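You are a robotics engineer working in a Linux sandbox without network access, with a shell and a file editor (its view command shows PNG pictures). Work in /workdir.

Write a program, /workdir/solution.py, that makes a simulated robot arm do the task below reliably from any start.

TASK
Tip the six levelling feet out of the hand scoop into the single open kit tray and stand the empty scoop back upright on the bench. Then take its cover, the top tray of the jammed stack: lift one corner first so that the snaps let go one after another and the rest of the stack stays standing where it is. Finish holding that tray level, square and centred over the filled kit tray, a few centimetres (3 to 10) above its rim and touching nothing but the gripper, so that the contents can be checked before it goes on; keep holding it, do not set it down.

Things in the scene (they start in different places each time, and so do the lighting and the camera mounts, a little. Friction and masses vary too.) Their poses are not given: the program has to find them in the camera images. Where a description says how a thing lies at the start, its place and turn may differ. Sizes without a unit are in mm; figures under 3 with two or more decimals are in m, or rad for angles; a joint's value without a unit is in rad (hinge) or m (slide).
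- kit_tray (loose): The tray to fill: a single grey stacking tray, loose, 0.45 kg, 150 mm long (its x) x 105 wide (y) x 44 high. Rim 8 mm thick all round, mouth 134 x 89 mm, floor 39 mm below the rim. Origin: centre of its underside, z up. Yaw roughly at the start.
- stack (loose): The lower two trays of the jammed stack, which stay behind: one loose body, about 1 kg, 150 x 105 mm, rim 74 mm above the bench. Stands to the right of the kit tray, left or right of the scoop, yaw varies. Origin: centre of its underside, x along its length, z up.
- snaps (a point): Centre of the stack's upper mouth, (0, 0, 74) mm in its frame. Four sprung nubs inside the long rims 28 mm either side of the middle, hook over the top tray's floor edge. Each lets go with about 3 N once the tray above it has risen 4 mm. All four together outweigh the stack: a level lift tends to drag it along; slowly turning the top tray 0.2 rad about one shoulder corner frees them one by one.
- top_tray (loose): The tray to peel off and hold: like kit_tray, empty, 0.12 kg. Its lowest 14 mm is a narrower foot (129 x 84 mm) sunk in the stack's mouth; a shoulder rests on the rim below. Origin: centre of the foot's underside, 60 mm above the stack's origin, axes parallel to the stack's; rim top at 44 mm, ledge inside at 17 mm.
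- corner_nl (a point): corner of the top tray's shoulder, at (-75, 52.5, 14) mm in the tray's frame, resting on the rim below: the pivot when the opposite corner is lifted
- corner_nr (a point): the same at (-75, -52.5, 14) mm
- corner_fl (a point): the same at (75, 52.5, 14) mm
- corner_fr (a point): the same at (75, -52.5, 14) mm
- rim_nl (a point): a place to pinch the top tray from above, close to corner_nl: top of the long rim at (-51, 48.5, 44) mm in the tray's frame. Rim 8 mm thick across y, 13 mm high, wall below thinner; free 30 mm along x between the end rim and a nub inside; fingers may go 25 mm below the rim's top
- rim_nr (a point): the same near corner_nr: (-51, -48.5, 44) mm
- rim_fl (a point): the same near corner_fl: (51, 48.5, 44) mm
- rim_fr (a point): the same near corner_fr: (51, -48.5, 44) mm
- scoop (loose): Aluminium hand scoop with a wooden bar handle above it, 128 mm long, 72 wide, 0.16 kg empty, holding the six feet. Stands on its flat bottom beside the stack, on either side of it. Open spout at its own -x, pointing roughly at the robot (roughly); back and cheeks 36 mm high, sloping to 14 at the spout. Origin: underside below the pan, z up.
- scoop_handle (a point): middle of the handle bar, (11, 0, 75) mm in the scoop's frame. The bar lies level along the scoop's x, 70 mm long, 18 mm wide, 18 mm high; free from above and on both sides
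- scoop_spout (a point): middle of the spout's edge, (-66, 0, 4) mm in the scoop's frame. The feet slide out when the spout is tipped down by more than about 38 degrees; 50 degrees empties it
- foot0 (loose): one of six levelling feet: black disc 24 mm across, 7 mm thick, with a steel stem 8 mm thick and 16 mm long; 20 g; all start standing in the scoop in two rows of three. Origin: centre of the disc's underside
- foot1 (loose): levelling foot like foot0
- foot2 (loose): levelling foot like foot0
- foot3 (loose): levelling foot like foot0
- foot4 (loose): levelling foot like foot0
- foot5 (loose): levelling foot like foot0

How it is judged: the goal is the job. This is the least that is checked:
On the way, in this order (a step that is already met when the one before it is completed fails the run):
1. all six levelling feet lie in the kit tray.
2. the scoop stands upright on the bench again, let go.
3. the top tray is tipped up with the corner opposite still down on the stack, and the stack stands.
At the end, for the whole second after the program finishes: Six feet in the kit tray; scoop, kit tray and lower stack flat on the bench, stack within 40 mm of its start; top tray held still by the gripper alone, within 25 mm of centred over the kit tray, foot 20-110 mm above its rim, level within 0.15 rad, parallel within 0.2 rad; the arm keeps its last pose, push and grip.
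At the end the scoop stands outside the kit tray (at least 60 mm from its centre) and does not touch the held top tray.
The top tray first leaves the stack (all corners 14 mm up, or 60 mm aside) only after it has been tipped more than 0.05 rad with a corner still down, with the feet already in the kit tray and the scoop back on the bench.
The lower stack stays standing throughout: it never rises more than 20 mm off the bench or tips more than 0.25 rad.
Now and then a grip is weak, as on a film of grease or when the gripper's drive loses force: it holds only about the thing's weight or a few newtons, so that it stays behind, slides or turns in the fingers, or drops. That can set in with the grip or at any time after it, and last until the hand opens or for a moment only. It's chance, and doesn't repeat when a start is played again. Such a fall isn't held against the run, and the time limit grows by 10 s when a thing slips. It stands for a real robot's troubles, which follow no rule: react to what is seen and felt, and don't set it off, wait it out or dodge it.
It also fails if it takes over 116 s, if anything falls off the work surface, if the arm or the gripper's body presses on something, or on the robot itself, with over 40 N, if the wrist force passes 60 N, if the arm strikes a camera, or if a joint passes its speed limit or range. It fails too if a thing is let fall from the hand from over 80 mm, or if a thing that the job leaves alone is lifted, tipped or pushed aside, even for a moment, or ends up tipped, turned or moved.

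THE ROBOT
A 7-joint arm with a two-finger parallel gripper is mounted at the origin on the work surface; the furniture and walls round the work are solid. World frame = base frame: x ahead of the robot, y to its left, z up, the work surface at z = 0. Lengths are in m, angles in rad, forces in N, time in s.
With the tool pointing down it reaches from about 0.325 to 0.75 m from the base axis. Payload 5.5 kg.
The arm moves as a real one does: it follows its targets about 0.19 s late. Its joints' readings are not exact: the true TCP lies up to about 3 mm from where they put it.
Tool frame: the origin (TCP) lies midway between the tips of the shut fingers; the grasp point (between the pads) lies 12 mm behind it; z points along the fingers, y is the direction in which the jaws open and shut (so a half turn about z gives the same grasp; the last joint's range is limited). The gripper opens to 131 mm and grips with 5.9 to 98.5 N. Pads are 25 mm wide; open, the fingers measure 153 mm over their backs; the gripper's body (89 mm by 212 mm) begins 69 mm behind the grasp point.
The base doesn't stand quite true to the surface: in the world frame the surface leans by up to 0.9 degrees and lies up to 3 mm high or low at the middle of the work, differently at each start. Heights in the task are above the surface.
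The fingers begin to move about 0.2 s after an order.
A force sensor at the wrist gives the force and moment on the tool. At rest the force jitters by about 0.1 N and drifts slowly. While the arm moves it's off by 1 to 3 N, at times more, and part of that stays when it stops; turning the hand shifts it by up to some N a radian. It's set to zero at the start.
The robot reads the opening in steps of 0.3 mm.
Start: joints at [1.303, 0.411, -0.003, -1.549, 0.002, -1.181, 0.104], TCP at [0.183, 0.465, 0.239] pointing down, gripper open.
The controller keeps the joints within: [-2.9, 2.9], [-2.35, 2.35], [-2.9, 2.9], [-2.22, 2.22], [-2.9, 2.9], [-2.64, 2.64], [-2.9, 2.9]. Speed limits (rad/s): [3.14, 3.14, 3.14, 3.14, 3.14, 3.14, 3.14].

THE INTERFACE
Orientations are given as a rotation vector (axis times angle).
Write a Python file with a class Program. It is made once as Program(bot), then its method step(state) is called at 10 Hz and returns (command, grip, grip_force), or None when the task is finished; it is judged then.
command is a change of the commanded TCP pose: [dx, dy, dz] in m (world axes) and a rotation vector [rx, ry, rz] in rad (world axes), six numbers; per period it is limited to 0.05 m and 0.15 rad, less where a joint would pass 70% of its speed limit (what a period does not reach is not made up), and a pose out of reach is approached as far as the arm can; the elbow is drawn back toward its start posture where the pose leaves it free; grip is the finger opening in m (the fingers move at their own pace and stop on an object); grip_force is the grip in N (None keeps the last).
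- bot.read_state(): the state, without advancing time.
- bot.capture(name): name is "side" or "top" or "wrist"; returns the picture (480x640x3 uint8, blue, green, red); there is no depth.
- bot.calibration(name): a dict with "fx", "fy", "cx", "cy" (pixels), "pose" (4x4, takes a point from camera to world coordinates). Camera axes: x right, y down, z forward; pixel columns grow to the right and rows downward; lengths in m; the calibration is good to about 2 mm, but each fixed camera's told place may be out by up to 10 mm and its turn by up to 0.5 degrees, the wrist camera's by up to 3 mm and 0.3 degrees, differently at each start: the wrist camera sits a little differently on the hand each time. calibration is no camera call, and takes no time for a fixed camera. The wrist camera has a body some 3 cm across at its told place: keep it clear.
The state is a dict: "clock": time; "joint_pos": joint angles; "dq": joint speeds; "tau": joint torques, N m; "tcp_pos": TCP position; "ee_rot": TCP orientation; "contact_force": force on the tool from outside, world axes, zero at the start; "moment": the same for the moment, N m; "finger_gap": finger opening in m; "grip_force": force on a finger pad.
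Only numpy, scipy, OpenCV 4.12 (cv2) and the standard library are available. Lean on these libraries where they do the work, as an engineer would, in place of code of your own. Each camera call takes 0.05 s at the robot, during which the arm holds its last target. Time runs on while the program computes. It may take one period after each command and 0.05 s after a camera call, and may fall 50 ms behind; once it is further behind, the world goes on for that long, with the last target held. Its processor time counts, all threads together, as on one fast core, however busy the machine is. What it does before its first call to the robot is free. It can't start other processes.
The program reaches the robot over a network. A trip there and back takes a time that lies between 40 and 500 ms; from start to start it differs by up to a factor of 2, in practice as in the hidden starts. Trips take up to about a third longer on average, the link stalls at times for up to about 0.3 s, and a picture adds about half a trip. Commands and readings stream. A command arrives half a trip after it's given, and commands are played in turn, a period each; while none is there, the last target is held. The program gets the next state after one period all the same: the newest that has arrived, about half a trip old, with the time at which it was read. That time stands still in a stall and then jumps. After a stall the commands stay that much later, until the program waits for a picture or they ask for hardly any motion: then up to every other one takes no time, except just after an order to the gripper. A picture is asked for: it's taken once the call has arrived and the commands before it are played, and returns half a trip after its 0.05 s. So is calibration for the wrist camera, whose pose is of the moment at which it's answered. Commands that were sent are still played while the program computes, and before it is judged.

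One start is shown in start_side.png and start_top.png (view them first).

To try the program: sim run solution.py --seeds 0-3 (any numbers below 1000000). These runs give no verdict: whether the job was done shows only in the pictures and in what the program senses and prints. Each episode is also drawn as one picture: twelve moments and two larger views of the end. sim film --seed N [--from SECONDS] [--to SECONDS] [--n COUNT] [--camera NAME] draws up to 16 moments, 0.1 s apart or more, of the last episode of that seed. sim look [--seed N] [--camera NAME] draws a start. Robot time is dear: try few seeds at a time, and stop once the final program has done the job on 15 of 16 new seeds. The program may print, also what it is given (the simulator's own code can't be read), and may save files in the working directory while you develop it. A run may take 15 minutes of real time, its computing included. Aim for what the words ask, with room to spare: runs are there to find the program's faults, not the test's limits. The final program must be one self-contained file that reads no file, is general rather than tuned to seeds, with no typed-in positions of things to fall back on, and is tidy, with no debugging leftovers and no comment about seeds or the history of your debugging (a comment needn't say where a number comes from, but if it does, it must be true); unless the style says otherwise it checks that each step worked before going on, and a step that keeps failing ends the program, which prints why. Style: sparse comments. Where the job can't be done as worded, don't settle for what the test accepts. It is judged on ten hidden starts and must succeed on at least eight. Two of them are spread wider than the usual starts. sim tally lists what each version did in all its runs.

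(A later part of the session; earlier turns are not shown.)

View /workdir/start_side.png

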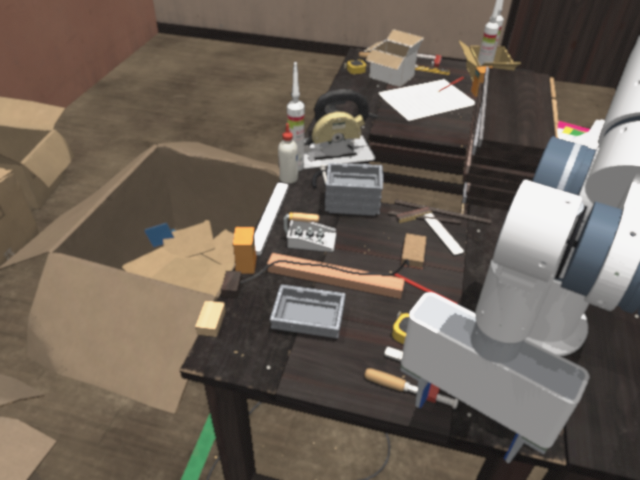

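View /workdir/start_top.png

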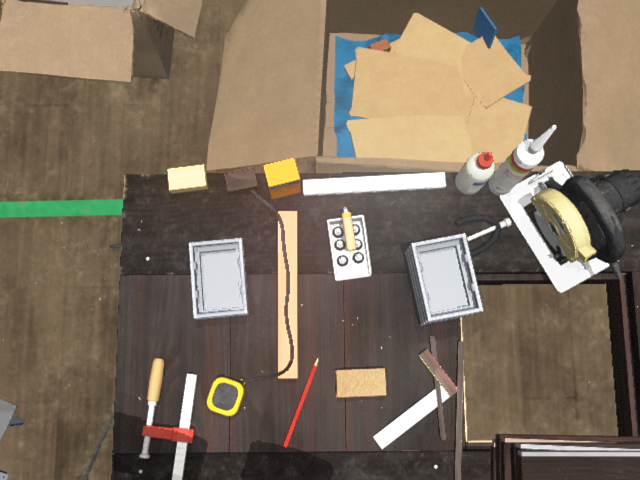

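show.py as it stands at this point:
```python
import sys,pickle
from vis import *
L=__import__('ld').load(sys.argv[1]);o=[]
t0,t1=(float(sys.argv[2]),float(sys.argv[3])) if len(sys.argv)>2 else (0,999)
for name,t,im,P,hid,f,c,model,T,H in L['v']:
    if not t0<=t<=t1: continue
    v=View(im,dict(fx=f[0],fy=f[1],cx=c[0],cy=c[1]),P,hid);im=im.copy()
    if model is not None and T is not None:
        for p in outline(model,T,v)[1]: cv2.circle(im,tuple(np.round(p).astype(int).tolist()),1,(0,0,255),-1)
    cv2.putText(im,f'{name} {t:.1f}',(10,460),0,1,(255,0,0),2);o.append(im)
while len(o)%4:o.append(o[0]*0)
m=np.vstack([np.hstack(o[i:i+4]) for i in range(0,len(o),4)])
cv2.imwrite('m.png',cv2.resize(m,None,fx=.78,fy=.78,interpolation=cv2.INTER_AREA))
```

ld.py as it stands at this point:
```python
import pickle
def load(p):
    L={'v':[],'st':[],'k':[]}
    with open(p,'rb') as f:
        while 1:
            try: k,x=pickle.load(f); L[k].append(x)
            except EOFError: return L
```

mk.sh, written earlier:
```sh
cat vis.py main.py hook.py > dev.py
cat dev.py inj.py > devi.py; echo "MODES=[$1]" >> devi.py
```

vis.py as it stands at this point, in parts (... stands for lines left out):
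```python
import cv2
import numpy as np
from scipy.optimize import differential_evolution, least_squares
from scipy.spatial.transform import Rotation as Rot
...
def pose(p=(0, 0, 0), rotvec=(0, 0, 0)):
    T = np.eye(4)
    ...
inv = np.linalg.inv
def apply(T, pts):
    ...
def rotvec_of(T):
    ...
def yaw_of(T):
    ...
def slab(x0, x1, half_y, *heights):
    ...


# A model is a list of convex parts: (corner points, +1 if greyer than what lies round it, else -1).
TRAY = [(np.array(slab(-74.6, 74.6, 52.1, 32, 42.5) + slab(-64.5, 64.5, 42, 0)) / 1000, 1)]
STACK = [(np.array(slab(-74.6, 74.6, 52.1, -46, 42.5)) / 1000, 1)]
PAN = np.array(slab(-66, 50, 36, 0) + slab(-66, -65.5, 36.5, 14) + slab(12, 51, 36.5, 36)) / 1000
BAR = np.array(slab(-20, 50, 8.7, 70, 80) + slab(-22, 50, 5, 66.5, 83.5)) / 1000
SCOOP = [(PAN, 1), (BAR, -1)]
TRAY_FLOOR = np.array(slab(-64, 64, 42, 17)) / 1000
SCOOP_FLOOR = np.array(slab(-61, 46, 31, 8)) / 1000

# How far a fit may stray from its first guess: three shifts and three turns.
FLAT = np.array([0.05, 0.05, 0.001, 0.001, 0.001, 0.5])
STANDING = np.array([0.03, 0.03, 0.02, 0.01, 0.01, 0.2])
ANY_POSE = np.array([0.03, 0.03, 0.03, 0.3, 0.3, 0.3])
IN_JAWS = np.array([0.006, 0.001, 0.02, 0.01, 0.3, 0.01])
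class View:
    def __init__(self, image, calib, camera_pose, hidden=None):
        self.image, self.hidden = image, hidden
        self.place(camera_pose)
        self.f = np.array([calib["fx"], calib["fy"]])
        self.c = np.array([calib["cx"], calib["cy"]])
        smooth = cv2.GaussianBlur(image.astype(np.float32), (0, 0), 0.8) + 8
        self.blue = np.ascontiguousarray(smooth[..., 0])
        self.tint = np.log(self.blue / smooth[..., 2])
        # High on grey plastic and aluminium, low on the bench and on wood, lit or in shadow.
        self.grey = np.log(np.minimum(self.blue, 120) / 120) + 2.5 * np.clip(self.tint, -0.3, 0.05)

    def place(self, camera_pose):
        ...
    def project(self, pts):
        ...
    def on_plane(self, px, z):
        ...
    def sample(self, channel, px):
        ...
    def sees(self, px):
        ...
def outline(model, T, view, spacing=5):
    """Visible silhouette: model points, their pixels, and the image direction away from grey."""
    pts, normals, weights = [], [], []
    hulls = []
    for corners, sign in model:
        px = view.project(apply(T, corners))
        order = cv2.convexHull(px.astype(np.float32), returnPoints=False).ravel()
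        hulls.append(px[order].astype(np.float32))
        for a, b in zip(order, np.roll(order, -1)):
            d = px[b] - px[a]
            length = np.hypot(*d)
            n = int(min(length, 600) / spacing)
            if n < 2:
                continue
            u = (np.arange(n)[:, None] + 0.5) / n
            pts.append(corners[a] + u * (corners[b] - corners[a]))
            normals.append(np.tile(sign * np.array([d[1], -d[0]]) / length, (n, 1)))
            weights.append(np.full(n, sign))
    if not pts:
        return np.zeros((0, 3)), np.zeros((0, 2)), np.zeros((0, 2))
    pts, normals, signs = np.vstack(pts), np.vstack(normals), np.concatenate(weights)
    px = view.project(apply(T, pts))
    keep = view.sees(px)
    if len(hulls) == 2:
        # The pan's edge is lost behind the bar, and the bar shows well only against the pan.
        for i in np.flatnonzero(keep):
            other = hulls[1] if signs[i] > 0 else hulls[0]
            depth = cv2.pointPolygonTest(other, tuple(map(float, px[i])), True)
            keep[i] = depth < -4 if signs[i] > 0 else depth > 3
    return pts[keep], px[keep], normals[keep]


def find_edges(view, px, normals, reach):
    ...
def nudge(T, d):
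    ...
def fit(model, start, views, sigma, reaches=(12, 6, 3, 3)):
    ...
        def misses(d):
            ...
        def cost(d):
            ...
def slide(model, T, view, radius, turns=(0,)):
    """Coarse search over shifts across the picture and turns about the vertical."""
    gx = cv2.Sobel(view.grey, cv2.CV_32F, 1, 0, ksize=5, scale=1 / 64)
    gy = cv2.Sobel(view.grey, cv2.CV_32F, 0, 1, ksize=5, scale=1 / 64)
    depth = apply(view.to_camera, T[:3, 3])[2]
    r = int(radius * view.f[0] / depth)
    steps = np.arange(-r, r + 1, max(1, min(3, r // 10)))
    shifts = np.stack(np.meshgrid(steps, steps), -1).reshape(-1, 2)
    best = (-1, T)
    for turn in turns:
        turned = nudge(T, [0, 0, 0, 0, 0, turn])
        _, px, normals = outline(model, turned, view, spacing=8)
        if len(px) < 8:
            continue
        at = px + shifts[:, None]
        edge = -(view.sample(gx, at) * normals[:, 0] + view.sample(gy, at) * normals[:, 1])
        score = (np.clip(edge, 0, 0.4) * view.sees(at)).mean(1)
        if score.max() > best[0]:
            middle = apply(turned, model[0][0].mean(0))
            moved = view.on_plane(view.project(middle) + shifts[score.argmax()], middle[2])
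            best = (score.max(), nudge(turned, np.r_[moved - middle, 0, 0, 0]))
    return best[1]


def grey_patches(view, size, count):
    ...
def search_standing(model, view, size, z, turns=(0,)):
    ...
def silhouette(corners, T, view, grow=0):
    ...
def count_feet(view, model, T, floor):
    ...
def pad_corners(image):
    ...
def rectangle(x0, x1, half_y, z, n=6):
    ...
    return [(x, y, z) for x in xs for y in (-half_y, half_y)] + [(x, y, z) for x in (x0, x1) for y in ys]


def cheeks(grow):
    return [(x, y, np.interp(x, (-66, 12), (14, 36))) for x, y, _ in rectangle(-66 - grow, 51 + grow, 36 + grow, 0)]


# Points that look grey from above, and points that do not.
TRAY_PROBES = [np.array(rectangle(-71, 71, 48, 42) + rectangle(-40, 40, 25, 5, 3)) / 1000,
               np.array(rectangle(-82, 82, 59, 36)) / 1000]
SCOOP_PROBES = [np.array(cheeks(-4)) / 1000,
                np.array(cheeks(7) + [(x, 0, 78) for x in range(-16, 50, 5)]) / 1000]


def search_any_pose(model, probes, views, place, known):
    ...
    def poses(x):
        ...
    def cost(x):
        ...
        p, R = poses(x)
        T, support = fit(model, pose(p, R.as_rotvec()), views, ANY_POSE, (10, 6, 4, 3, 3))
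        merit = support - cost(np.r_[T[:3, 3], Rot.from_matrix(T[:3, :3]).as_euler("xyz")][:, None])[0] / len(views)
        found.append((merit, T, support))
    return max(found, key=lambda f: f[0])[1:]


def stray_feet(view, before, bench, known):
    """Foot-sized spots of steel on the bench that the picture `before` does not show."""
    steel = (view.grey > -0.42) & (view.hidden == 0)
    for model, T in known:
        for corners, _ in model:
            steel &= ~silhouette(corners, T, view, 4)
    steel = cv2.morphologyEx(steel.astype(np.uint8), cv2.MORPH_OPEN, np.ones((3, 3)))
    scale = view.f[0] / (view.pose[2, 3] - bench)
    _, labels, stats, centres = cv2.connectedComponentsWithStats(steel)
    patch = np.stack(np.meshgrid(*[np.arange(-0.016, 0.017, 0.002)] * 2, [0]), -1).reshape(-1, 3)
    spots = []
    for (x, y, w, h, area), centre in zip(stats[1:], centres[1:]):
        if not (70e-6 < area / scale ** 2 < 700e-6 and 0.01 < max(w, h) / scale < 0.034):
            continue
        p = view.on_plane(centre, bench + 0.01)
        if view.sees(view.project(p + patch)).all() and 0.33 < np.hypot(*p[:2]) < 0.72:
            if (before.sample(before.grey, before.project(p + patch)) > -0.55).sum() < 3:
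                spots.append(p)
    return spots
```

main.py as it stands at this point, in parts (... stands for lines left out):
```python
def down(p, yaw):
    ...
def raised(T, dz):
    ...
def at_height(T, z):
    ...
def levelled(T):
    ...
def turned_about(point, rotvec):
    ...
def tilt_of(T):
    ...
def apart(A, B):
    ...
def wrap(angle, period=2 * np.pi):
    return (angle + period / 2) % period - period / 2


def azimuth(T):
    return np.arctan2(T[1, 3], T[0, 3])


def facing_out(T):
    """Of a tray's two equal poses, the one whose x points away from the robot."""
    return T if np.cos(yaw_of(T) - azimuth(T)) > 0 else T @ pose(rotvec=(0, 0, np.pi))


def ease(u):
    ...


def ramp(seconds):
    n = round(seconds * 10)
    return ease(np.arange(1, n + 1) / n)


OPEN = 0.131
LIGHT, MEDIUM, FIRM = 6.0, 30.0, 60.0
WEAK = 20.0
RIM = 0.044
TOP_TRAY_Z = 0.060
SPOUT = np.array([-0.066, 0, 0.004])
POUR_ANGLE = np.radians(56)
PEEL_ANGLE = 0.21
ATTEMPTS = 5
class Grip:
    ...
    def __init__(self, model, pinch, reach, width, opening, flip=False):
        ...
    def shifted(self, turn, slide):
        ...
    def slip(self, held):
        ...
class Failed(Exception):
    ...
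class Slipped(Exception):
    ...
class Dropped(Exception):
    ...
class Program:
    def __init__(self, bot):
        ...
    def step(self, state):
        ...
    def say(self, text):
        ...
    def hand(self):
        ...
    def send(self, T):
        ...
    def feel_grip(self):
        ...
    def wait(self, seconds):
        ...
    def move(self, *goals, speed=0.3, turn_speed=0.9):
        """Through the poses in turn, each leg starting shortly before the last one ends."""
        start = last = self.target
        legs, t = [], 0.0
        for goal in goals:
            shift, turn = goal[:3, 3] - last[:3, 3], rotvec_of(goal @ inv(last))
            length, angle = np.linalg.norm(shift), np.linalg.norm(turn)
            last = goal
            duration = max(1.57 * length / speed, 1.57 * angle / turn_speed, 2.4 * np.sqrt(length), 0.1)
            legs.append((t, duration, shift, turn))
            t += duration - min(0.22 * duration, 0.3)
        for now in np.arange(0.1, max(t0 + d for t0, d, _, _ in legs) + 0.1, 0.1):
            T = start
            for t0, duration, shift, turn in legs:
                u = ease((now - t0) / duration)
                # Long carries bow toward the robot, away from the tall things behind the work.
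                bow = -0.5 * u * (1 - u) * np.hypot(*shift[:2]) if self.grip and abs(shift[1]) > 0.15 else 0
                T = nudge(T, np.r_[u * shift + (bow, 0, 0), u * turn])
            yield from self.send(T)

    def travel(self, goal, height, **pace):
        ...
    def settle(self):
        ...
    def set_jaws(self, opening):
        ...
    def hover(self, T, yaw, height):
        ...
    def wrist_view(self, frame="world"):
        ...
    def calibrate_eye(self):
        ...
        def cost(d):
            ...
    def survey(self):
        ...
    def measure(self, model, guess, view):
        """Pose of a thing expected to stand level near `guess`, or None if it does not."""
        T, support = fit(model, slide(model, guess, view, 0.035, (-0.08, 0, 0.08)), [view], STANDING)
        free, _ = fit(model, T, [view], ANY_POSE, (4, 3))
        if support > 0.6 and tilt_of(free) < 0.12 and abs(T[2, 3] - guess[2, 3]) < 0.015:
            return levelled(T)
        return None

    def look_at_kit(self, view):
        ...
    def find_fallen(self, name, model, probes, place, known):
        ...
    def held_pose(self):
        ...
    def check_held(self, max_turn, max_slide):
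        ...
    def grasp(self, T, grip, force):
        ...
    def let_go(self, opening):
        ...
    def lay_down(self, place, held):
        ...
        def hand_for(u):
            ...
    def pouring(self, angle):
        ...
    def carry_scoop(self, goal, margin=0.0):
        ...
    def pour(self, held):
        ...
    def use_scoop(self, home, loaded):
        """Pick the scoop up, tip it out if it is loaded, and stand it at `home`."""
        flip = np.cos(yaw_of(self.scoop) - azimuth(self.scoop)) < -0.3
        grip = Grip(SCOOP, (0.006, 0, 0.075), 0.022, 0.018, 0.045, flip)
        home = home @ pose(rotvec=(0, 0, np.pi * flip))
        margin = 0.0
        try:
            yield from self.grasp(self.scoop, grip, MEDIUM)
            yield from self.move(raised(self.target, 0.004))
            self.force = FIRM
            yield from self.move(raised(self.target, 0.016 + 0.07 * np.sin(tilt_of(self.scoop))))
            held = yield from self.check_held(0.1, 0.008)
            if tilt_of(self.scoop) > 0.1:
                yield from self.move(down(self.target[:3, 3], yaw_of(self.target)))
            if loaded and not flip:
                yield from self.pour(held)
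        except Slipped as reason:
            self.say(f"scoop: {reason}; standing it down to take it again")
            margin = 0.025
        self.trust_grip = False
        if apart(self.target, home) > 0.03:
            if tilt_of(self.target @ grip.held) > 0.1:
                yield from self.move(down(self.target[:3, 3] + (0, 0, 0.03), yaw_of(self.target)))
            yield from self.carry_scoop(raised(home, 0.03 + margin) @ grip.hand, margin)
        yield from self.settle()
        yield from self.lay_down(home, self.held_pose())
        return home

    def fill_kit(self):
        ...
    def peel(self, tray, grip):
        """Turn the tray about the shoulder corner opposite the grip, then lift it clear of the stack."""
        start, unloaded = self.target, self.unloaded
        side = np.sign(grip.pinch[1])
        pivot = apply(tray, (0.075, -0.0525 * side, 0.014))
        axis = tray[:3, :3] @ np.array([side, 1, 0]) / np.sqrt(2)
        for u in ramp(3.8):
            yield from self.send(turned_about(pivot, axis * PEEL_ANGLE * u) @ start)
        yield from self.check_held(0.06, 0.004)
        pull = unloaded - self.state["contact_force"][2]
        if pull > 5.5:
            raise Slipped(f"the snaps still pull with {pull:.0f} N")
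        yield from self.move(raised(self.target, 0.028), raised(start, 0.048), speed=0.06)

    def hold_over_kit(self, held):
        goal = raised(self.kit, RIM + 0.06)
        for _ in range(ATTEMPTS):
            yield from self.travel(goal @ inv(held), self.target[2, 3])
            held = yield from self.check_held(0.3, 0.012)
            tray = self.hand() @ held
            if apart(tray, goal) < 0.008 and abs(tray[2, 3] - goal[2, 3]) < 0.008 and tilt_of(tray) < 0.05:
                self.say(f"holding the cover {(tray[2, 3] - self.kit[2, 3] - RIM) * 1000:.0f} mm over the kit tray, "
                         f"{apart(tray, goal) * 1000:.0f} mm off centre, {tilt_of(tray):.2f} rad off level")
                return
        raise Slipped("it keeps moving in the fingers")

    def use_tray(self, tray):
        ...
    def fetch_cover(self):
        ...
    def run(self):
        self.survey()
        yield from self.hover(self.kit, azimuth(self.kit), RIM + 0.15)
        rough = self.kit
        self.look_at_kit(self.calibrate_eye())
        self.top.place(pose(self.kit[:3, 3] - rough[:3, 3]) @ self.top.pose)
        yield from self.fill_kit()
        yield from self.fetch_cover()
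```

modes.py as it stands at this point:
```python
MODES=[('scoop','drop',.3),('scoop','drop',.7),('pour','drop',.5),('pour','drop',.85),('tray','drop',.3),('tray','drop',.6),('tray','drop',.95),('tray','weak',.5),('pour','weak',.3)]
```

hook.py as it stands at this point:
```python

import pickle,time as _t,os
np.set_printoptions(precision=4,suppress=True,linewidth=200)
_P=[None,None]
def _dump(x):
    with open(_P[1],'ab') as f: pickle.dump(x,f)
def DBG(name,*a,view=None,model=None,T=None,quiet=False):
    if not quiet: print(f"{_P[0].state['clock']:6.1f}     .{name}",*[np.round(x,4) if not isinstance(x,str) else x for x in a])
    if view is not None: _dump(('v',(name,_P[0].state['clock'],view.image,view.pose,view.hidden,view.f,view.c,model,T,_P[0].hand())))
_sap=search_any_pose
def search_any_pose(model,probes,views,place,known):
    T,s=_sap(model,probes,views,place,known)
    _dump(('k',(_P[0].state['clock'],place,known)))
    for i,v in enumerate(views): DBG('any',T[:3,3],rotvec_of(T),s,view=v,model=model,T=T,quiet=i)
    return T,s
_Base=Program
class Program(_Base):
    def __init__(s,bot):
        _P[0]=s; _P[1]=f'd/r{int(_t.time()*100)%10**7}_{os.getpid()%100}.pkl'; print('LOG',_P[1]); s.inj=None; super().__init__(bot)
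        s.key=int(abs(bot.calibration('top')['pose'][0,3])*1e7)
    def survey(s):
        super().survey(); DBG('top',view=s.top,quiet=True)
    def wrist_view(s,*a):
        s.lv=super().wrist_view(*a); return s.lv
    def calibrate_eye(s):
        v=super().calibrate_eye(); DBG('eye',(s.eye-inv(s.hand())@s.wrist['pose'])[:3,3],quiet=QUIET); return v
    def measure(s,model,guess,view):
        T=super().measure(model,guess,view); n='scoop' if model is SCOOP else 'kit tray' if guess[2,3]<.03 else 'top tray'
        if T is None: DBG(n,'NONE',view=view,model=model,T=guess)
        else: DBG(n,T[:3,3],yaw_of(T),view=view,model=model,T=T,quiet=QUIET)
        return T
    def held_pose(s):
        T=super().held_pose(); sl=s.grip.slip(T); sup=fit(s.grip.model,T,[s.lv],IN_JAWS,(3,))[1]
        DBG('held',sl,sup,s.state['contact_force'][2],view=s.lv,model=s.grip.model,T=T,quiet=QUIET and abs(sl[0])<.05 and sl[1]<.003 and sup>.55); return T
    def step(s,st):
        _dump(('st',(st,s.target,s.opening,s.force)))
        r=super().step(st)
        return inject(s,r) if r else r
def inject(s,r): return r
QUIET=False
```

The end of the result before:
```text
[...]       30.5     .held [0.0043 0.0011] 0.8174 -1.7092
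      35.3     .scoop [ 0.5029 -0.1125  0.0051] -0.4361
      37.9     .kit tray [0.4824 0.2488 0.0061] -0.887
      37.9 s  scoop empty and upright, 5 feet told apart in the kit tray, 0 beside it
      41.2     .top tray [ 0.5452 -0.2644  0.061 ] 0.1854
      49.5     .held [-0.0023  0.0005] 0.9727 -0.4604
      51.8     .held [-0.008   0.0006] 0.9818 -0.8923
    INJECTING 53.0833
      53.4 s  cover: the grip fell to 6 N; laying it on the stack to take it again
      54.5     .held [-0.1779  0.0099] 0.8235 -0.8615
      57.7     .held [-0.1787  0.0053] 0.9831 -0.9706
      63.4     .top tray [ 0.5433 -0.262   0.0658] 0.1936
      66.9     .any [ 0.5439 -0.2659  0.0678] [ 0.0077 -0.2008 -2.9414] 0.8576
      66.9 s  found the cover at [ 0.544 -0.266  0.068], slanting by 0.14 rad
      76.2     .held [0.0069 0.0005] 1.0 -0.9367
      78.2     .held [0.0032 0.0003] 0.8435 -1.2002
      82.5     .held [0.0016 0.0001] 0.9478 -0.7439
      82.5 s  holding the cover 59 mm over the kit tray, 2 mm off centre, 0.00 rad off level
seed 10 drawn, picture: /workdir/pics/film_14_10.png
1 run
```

```bash
cd /workdir; python3 show.py d/r2067590_23.pkl 15 30; cp m.png m1.png; python3 show.py d/r2083101_42.pkl 40 70; cp m.png m2.png; python3 show.py d/r2097843_61.pkl 15 30; cp m.png m3.png; python3 show.py d/r2105160_83.pkl 0 11; cp m.png m4.png;  python3 show.py d/r2105160_83.pkl 54 77; python3 -c "
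import cv2,numpy as np
cv2.imwrite('m.png',np.vstack([cv2.imread(f) for f in ['m1.png','m2.png','m3.png']]+[cv2.imread('m4.png')[:374],cv2.imread('m.png')]))"
```

View /workdir/m.png

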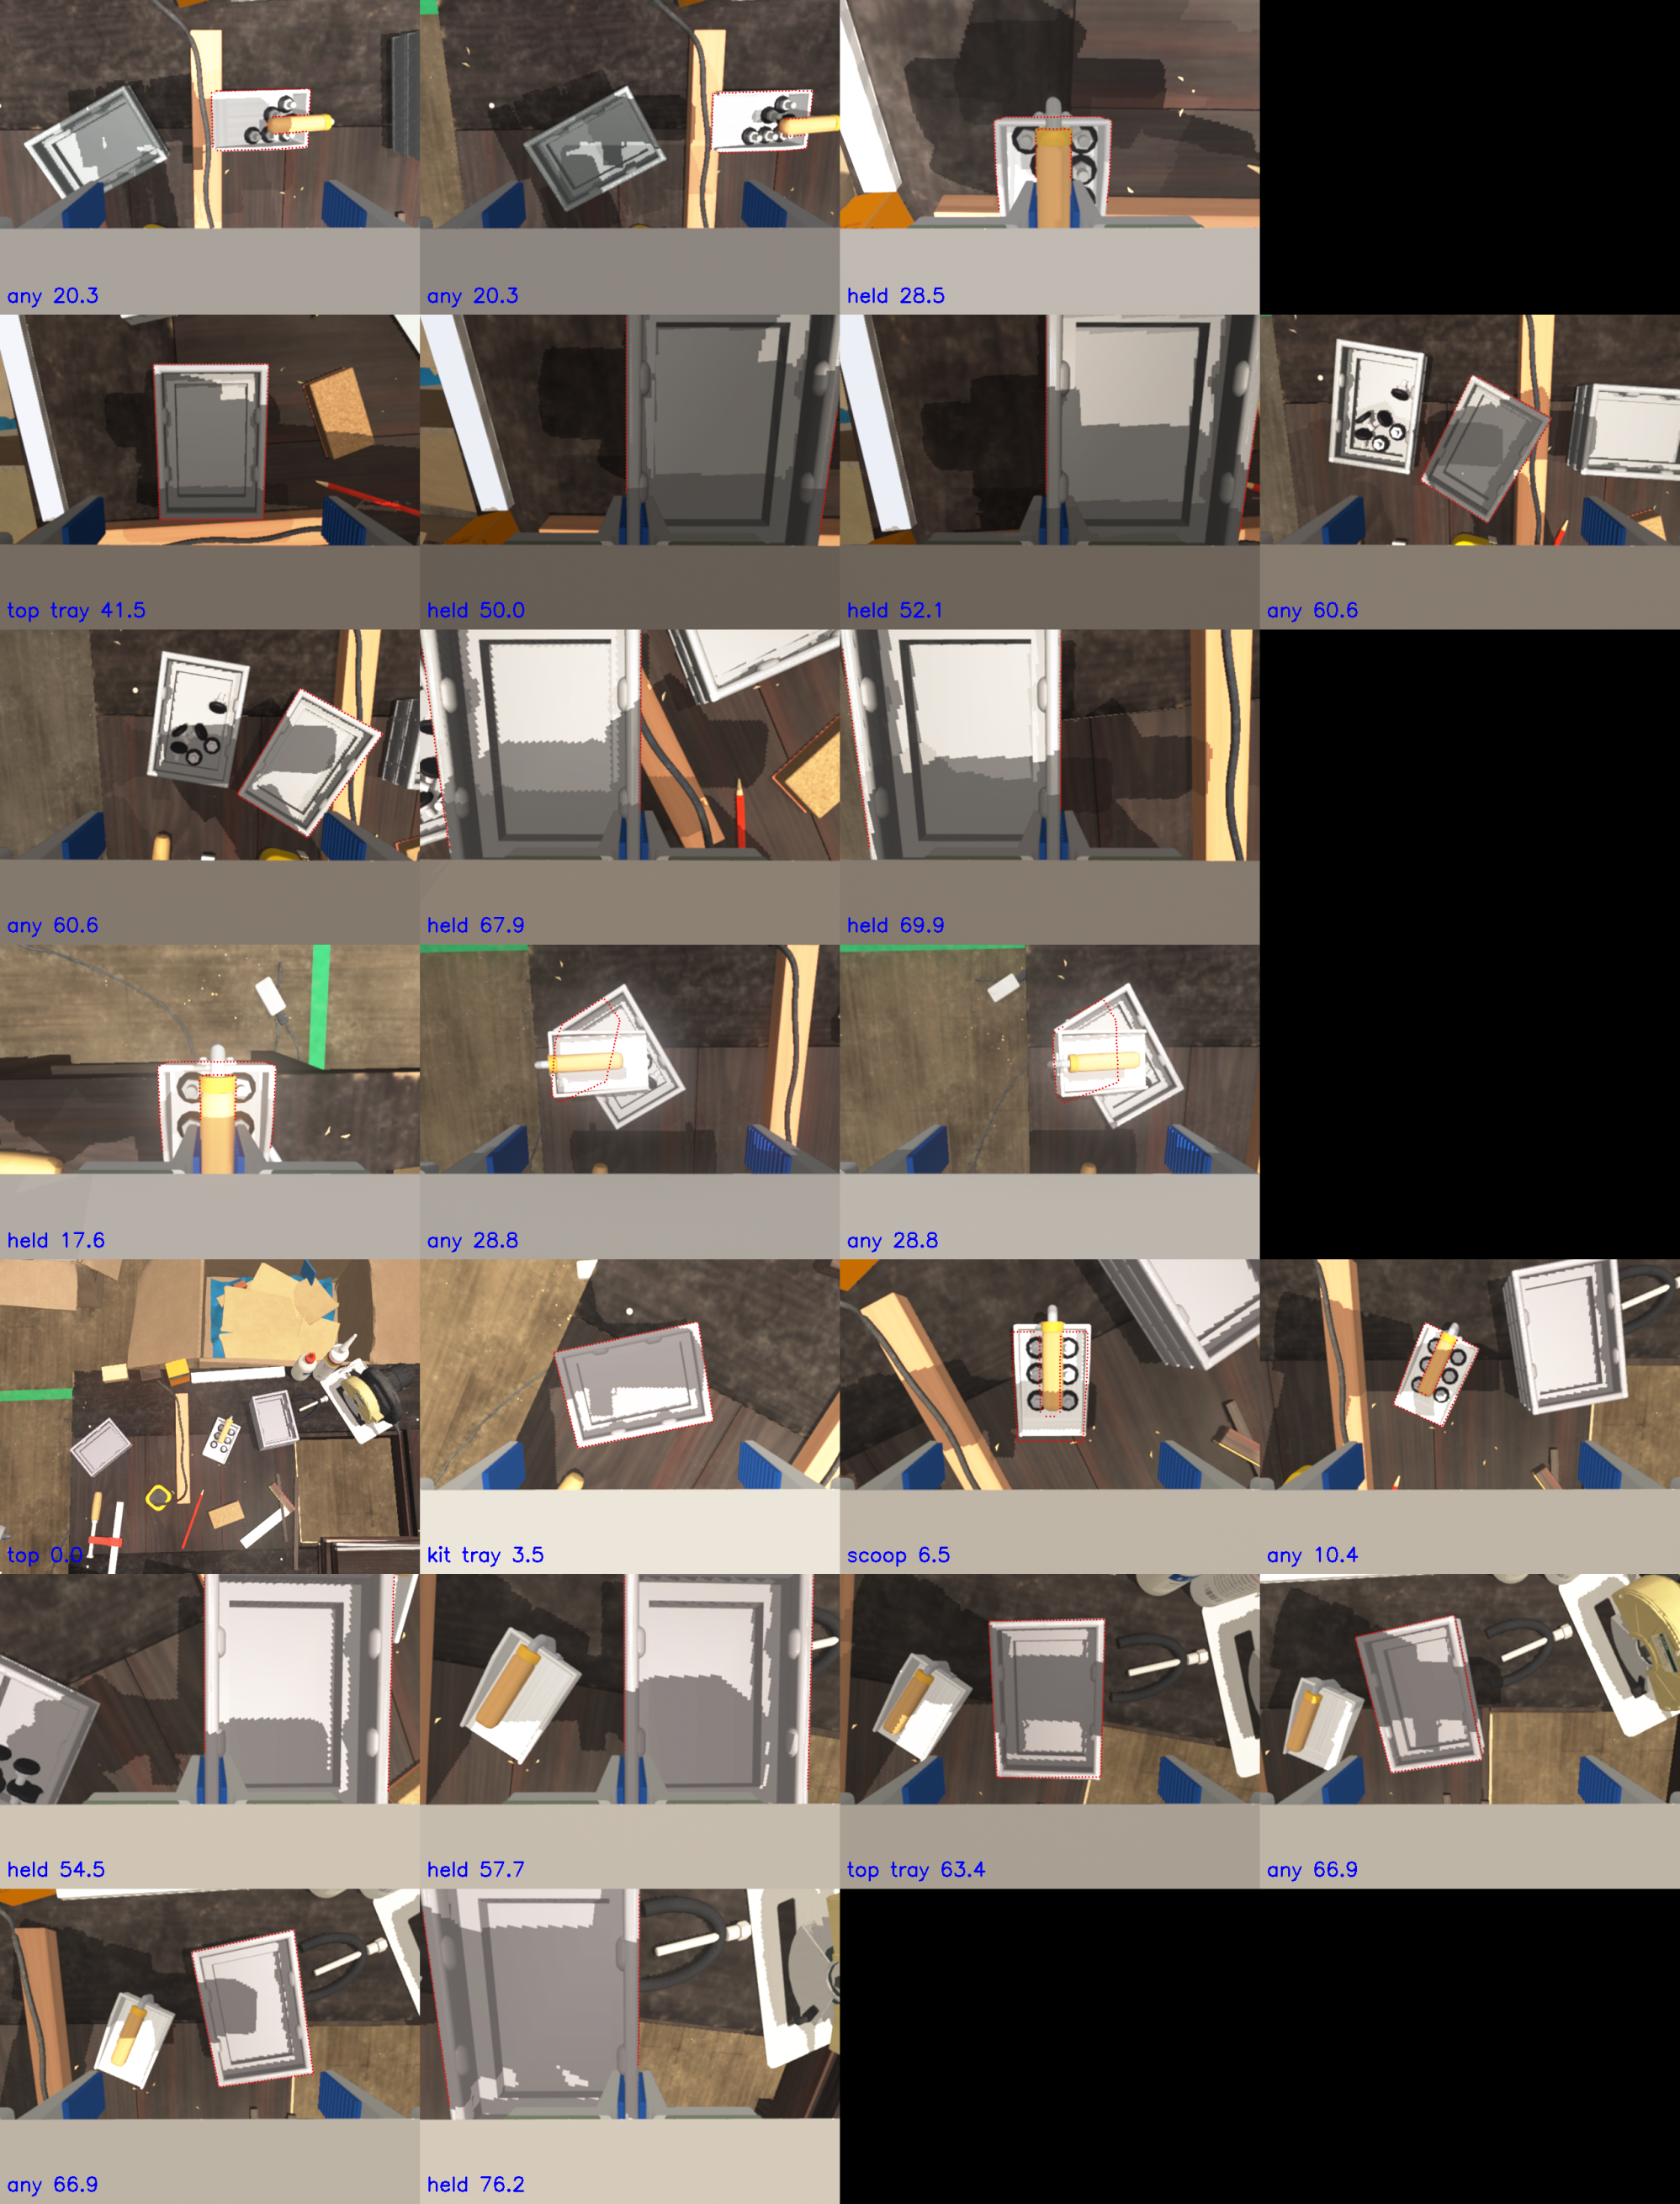

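```bash
cd /workdir; cat > t4.py <<'E'
from vis import *
from ld import *
import glob,sys,time
np.set_printoptions(precision=4,suppress=True,linewidth=200)
def mk(x):
    name,t,im,P,hid,ff,c,model,T,H=x; return View(im,dict(fx=ff[0],fy=ff[1],cx=c[0],cy=c[1]),P,hid)
if __name__=='__main__':
  for f in sorted(glob.glob('d/r2*.pkl')):
    for x in load(f)['v']:
        if x[0]=='scoop':
            v=mk(x);T,s=fit(SCOOP,slide(SCOOP,x[8],v,.035,(-.08,0,.08)),[v],STANDING);F,s2=fit(SCOOP,T,[v],ANY_POSE,(4,3))
            print(f,round(s,2),round(s2,2),T[:3,3],(pose(rotvec=rotvec_of(F)*[0,0,-1])@F)[2,:2],F[2,3]-T[2,3])
E
python3 t4.py
```

```text
d/r2016283_17.pkl 0.85 0.85 [ 0.5516 -0.1216  0.001 ] [0.0222 0.0022] 0.00026349251140913416
d/r2016283_17.pkl 1.0 1.0 [ 0.552  -0.1228  0.0024] [ 0.0293 -0.002 ] 0.0001938502342235279
d/r2016283_20.pkl 0.88 0.84 [ 0.5493 -0.1096  0.0034] [0.0484 0.0108] 0.0009998776729503796
d/r2016283_20.pkl 1.0 0.97 [ 0.5459 -0.1112  0.0027] [0.0397 0.0099] 0.0005285320986458107
d/r2016283_23.pkl 0.78 0.84 [ 0.5444 -0.1135  0.0019] [0.0522 0.0061] 0.0006637762352985478
d/r2016283_23.pkl 0.95 0.99 [ 0.543  -0.1145  0.0011] [0.0513 0.0045] 0.0003413508260814741
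d/r2016286_24.pkl 0.86 0.88 [ 0.5596 -0.2693  0.0056] [ 0.0233 -0.0018] 0.0002647917133927393
d/r2016286_24.pkl 1.0 1.0 [ 0.5617 -0.2702  0.0054] [ 0.0228 -0.0017] 0.00012128535285380743
d/r2025791_54.pkl 0.9 0.89 [ 0.5579 -0.2502 -0.    ] [0.0276 0.0111] 0.00037606622585178447
d/r2025791_54.pkl 1.0 0.99 [ 0.5583 -0.2515 -0.0006] [0.027  0.0104] 0.00020287085363828198
d/r2026051_62.pkl 0.91 0.91 [ 0.5306 -0.2886  0.0044] [0.0251 0.0056] 0.00026462395153546703
d/r2026051_62.pkl 1.0 1.0 [ 0.5274 -0.2891  0.0049] [0.0246 0.0011] 0.00015480473071433857
d/r2067590_23.pkl 0.84 0.84 [ 0.5556 -0.1239  0.0033] [0.0459 0.0087] 0.001308373570592554
d/r2067590_23.pkl 0.96 0.99 [ 0.5555 -0.1244  0.0024] [0.0431 0.0078] 0.001536585628141162
d/r2083101_42.pkl 0.86 0.88 [ 0.5256 -0.299   0.0005] [ 0.0293 -0.0014] 0.0007072833871822442
d/r2083101_42.pkl 0.99 1.0 [ 0.5246 -0.2992  0.0018] [ 0.0326 -0.0041] 0.0008003489337272732
d/r2097843_61.pkl 0.79 0.82 [ 0.4916 -0.2925  0.0034] [ 0.0424 -0.0052] 0.0010721041629295595
d/r2105160_83.pkl 0.54 0.54 [ 0.4892 -0.1071  0.0031] [0.0914 0.0023] -0.00020614242238467875
d/r2105160_83.pkl 1.0 1.0 [ 0.5029 -0.1125  0.0051] [ 0.0232 -0.0003] 0.0005089442961159606
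```

```bash
cd /workdir; python3 - <<'E'
v=open('vis.py').read()
a=v.index('# Points that look grey'); b=v.index('def stray_feet')
v=v[:a]+'''# Probes for a thing seen from above: (points, what they should or should not look like, weight).
TRAY_PROBES = [(rectangle(-71, 71, 48, 42) + rectangle(-40, 40, 25, 5, 3), "grey", 1),
               (rectangle(-82, 82, 59, 36), "grey", -1)]
SCOOP_PROBES = [(cheeks(-4), "grey", 1), (cheeks(7), "grey", -1),
                (rectangle(-18, 48, 4, 78, 3), "wood", 1.5), (rectangle(-29, 59, 14, 75, 4), "wood", -1.5)]


def search_any_pose(model, probes, views, place, known):
    """Pose of a thing lying anywhere near `place`, at any slant, and the share of its outline confirmed."""
    maps = []
    for view in views:
        looks = {"grey": np.clip((view.grey + 0.7) / 0.4, 0, 1),
                 "wood": np.clip((-view.tint - 0.12) / 0.2, 0, 1) * np.clip((view.red - 80) / 40, 0, 1)}
        view.known = np.zeros_like(view.hidden)
        for other, T in known:
            view.known[silhouette(other[0][0], T, view, 2)] = 1
        looks["grey"][(view.known > 0) & (looks["grey"] > 0.5)] = 0.6
        for look in looks.values():
            look[view.hidden > 0] = look[[0, -1]] = look[:, [0, -1]] = 0.5
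        maps.append({name: cv2.GaussianBlur(look, (0, 0), 2.5) for name, look in looks.items()})
    probes = [(np.array(pts) / 1000, name, weight / len(views)) for pts, name, weight in probes]

    def cost(x):
        p, turn = x[:3].T[:, None], Rot.from_euler("xyz", x[3:].T).as_matrix().transpose(0, 2, 1)
        return -sum(weight * view.sample(looks[name], view.project(p + pts @ turn)).mean(1)
                    for pts, name, weight in probes for view, looks in zip(views, maps))

    def search(middle, span, size):
        return differential_evolution(cost, np.c_[middle - span, middle + span], popsize=size, maxiter=60,
                                      recombination=0.9, polish=False, vectorized=True, updating="deferred", seed=0)

    span = np.array([0.13, 0.16, 0.06, 0.8, 0.8, 0.5])
    rough = [search(np.r_[place[:2], 0.05, 0, 0, yaw], span, 30) for yaw in np.arange(8) * np.pi / 4]
    best = min(rough, key=lambda result: result.fun).x
    rough += [search(best + (0, 0, 0, 0, 0, turn) - np.r_[0, 0, 0, best[3:5], 0], span * (0.3, 0.3, 0.7, 1, 1, 0.6), 20)
              for turn in (0, np.pi)]
    found = []
    for result in sorted(rough, key=lambda result: result.fun)[:4]:
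        start = pose(result.x[:3], Rot.from_euler("xyz", result.x[3:]).as_rotvec())
        T, support = fit(model, start, views, ANY_POSE, (8, 6, 4, 3, 3))
        found.append((support - 2 * result.fun, T, support))
    return max(found, key=lambda f: f[0])[1:]


'''+v[b:]
v=v.replace("        self.tint = np.log(self.blue / smooth[..., 2])\n","        self.red = smooth[..., 2]\n        self.tint = np.log(self.blue / self.red)\n")
v=v.replace("self.image, self.hidden = image, hidden","self.image, self.hidden, self.known = image, hidden, None")
v=v.replace('''    keep = view.sees(px)
''','''    keep = view.sees(px)
    if view.known is not None:
        # Grey on grey shows no edge.
        keep &= (signs < 0) | (view.sample(view.known, px + 4 * normals)[0] == 0)
''')
open('vis.py','w').write(v)
E
cat > t5.py <<'E'
from t4 import *
o=[]
for f in sorted(glob.glob('d/r2*.pkl')):
    L=load(f);A=[x for x in L['v'] if x[0]=='any']
    for i,(t,place,known) in enumerate(L['k']):
        xs=A[2*i:2*i+2];vs=[mk(x) for x in xs];m=xs[0][7];sc=len(m)==2;t0=time.process_time()
        T,s=search_any_pose(m,SCOOP_PROBES if sc else TRAY_PROBES,vs,place,known)
        print(f,t,T[:3,3],T[2,:2],round(yaw_of(T),2),round(s,2),'was',xs[0][8][:3,3],round(time.process_time()-t0,2), stray_feet(vs[0],mk(L['v'][0]),0.003,known+[(m,T)]))
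        for v in vs:
            im=v.image.copy()
            for p in outline(m,T,v)[1]: cv2.circle(im,tuple(np.round(p).astype(int).tolist()),1,(0,0,255),-1)
            o.append(im[:350])
o=o[-20:]
while len(o)%4:o.append(o[0]*0)
cv2.imwrite('m.png',cv2.resize(np.vstack([np.hstack(o[i:i+4]) for i in range(0,len(o),4)]),None,fx=.78,fy=.78,interpolation=cv2.INTER_AREA))
E
python3 t5.py
```

View /workdir/m.png

```text
d/r2067590_23.pkl 20.3167 [ 0.5324 -0.0639  0.0184] [-0.281   0.0134] -1.54 0.85 was [ 0.5324 -0.0639  0.0184] 3.21 []
d/r2083101_42.pkl 60.5583 [0.4605 0.0652 0.0191] [ 0.1343 -0.2263] -0.48 0.93 was [0.4604 0.0648 0.0194] 1.99 []
d/r2097843_61.pkl 28.7667 [0.5    0.2607 0.0376] [0.2079 0.1303] 1.6 0.71 was [0.5108 0.2623 0.029 ] 2.97 [array([0.4959, 0.3338, 0.013 ])]
d/r2105160_83.pkl 10.3917 [ 0.5033 -0.1138  0.0032] [-0.0092  0.0035] -0.44 0.87 was [ 0.5033 -0.1138  0.0032] 2.66 []
d/r2105160_83.pkl 66.9083 [ 0.5439 -0.266   0.0678] [0.008  0.1356] -2.95 1.0 was [ 0.5439 -0.2659  0.0678] 1.82 []
```

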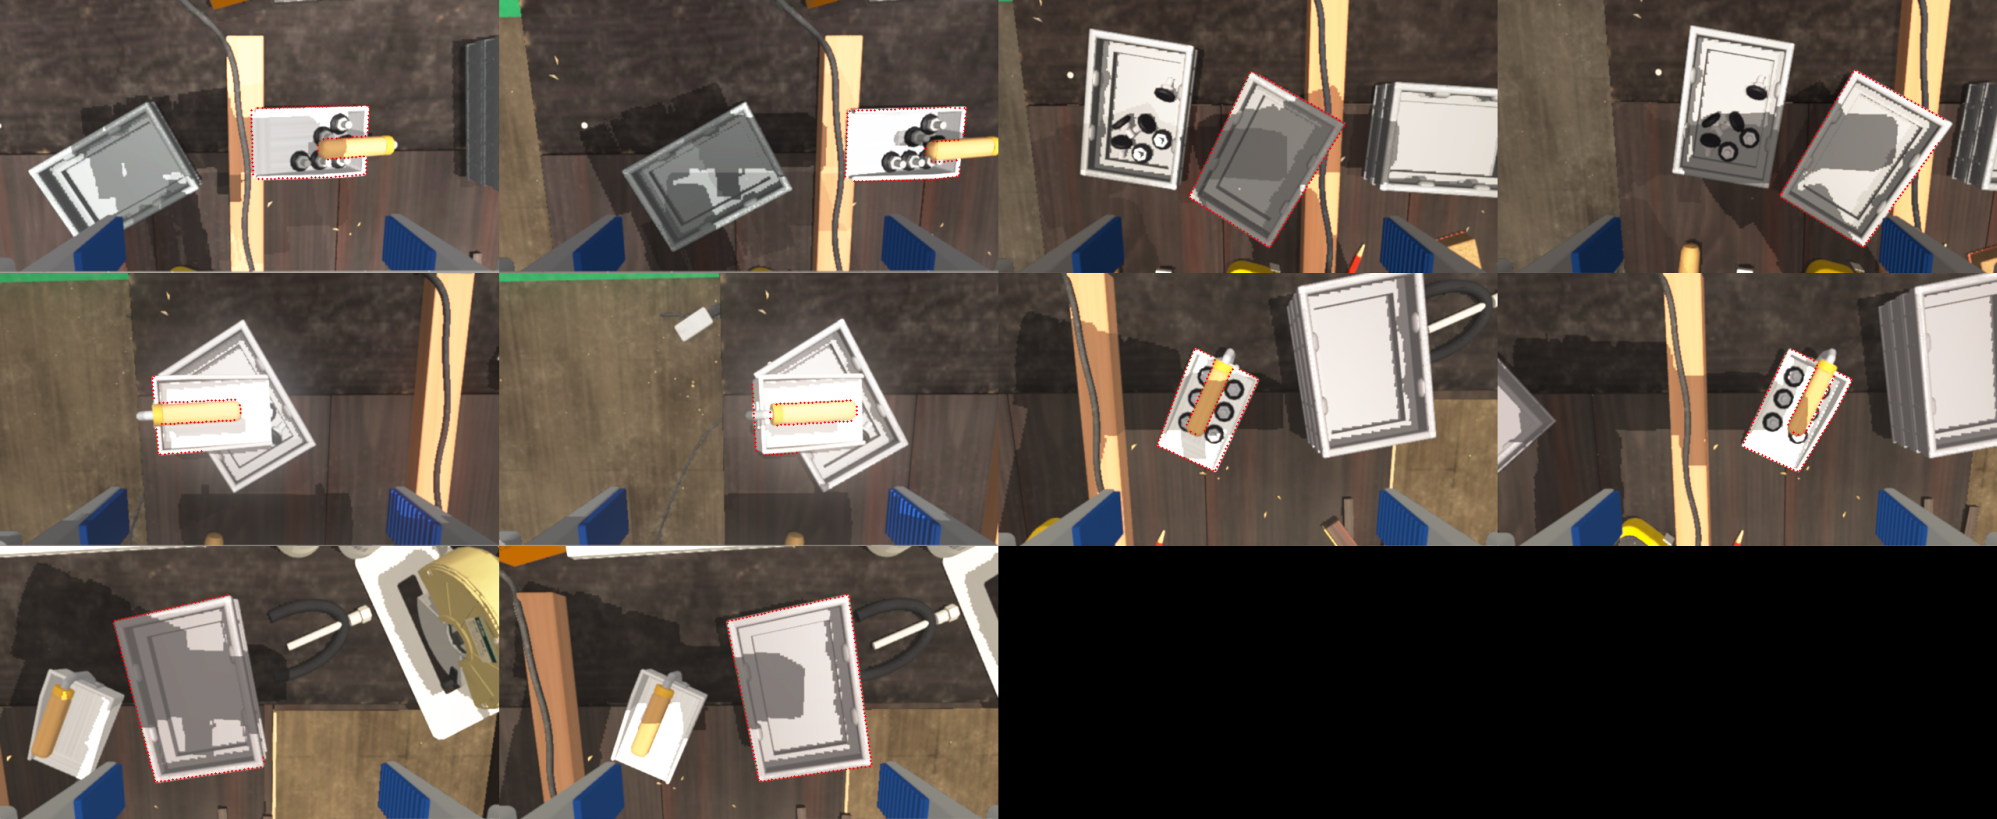

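```bash
cd /workdir; python3 - <<'E'
v=open('vis.py').read()
v=v.replace('''        view.known = np.zeros_like(view.hidden)
        for other, T in known:
            view.known[silhouette(other[0][0], T, view, 2)] = 1
        looks["grey"][(view.known > 0) & (looks["grey"] > 0.5)] = 0.6
''','''        others = np.any([silhouette(other[0][0], T, view, 2) for other, T in known], axis=0) & (looks["grey"] > 0.5)
        view.known = others.astype(np.uint8)
        looks["grey"][others] = 0.6
''')
v=v.replace('''        for corners, _ in model:
            steel &= ~silhouette(corners, T, view, 4)
''','''        for corners in [part for part, _ in model] + ([POST] if model is SCOOP else []):
            steel &= ~silhouette(corners, T, view, 4)
''').replace('''SCOOP = [(PAN''','''POST = np.array(slab(48, 72, 9, 10, 84)) / 1000
SCOOP = [(PAN''')
v=v.replace("max(1, min(3, r // 10))","max(1, min(2, r // 10))")
open('vis.py','w').write(v)
s=open('main.py').read()
def rep(a,b):
    global s
    assert a in s,a
    s=s.replace(a,b)
rep('''        T, support = fit(model, slide(model, guess, view, 0.035, (-0.08, 0, 0.08)), [view], STANDING)
''','''        start = slide(model, guess, view, 0.03, (-0.06, 0, 0.06))
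        T, support = max((fit(model, start @ pose((x, 0, 0)), [view], STANDING) for x in (0, -0.012, 0.012)),
                         key=lambda f: f[1])
''')
rep('''            length, angle = np.linalg.norm(shift), np.linalg.norm(turn)
''','''            if abs(bearing(goal) - bearing(last) - turn[2]) > np.pi + 1:
                # The short way round would run the last joint into its stop.
                turn *= 1 - 2 * np.pi / np.linalg.norm(turn)
            length, angle = np.linalg.norm(shift), np.linalg.norm(turn)
''')
rep('''def facing_out''','''def bearing(T):
    """Yaw, counted from the direction away from the robot."""
    return wrap(yaw_of(T) - azimuth(T))


def facing_out''')
rep("return T if np.cos(yaw_of(T) - azimuth(T)) > 0 else T @ pose(rotvec=(0, 0, np.pi))","return T if abs(bearing(T)) < np.pi / 2 else T @ HALF_TURN")
rep("OPEN = 0.131","HALF_TURN = pose(rotvec=(0, 0, np.pi))\nOPEN = 0.131")
rep('''        flip = np.cos(yaw_of(self.scoop) - azimuth(self.scoop)) < -0.3
''','''        flip = abs(bearing(self.scoop)) > 2.2
''')
rep("home = home @ pose(rotvec=(0, 0, np.pi * flip))","home = home @ HALF_TURN if flip else home")
rep("if loaded and not flip:","if loaded:")
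rep('''        goal = raised(self.kit, RIM + 0.06)
''','''        goals = [raised(T, RIM + 0.06) for T in (self.kit, self.kit @ HALF_TURN) if abs(bearing(T)) < 2]
        goal = min(goals, key=lambda T: abs(bearing(T) - bearing(self.target)))
''')
rep("pull > 5.5","pull > 4.5")
rep('''        self.top.place(pose(self.kit[:3, 3] - rough[:3, 3]) @ self.top.pose)
''','''        offset = pose(self.kit[:3, 3] - rough[:3, 3])
        self.top.place(offset @ self.top.pose)
        self.scoop, self.stack = offset @ self.scoop, offset @ self.stack
''')
open('main.py','w').write(s)
E
sed -i 's/^QUIET=False/QUIET=True/' hook.py
python3 t5.py
i=0; for m in "('pour','drop',.3)" "('pour','weak',.3)" "('scoop','drop',.2)" "('scoop','drop',.8)" "('tray','drop',.93)" "('tray','drop',.25)"; do i=$((i+1)); sh mk.sh "$m"; cp devi.py i$i.py; (sim run i$i.py --seeds $((10+i)) > o$i.txt 2>&1 &) ; done; sleep 100; while pgrep -f "sim run" >/dev/null; do sleep 3; done; cat o[1-6].txt
```

```text
d/r2067590_23.pkl 20.3167 [ 0.5324 -0.0639  0.0184] [-0.281   0.0134] -1.54 0.85 was [ 0.5324 -0.0639  0.0184] 2.66 []
d/r2083101_42.pkl 60.5583 [0.4606 0.0651 0.0193] [-0.136   0.2276] 2.66 0.93 was [0.4604 0.0648 0.0194] 1.75 []
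d/r2097843_61.pkl 28.7667 [0.5001 0.2607 0.038 ] [0.2104 0.1284] 1.6 0.71 was [0.5108 0.2623 0.029 ] 3.56 [array([0.496 , 0.3338, 0.013 ])]
d/r2105160_83.pkl 10.3917 [ 0.5033 -0.1138  0.0032] [-0.0092  0.0035] -0.44 0.87 was [ 0.5033 -0.1138  0.0032] 2.84 []
d/r2105160_83.pkl 66.9083 [ 0.5439 -0.2659  0.0678] [0.008  0.1355] -2.95 1.0 was [ 0.5439 -0.2659  0.0678] 1.85 []
seed 13: ran (25.52 s, 2.17 s of it while the program computed)
  peaks (forces smoothed over 0.04 s; joint_speed as a share of its limit): {'wrist_N': 14.72, 'joint_speed': 0.37}
  printed:
    LOG d/r2136853_87.pkl
    INJECT ('scoop', 'drop', 0.2)
    INJECTING 14.55
      15.2 s  scoop: the grip fell to 0 N; standing it down to take it again
      15.8 s  scoop: it left the fingers
      22.4     .any [ 0.5448 -0.1179  0.0675] [0.6226 0.6437 2.7663] 0.4155
      22.4 s  giving up: the scoop is not to be seen lying so that it can be picked up
seed 14: ran (24.18 s, 1.84 s of it while the program computed)
  peaks (forces smoothed over 0.04 s; joint_speed as a share of its limit): {'wrist_N': 16.23, 'joint_speed': 0.35}
  printed:
    LOG d/r2136735_94.pkl
    INJECT ('scoop', 'drop', 0.8)
    INJECTING 14.4167
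      14.9 s  scoop: the grip fell to 0 N; standing it down to take it again
      15.5 s  scoop: it left the fingers
      21.4     .any [0.543  0.167  0.0025] [ 0.6476  0.2594 -0.5697] 0.3889
      21.4 s  giving up: the scoop is not to be seen lying so that it can be picked up
seed 14 drawn, picture: /workdir/pics/film_18_14.png
1 run
```

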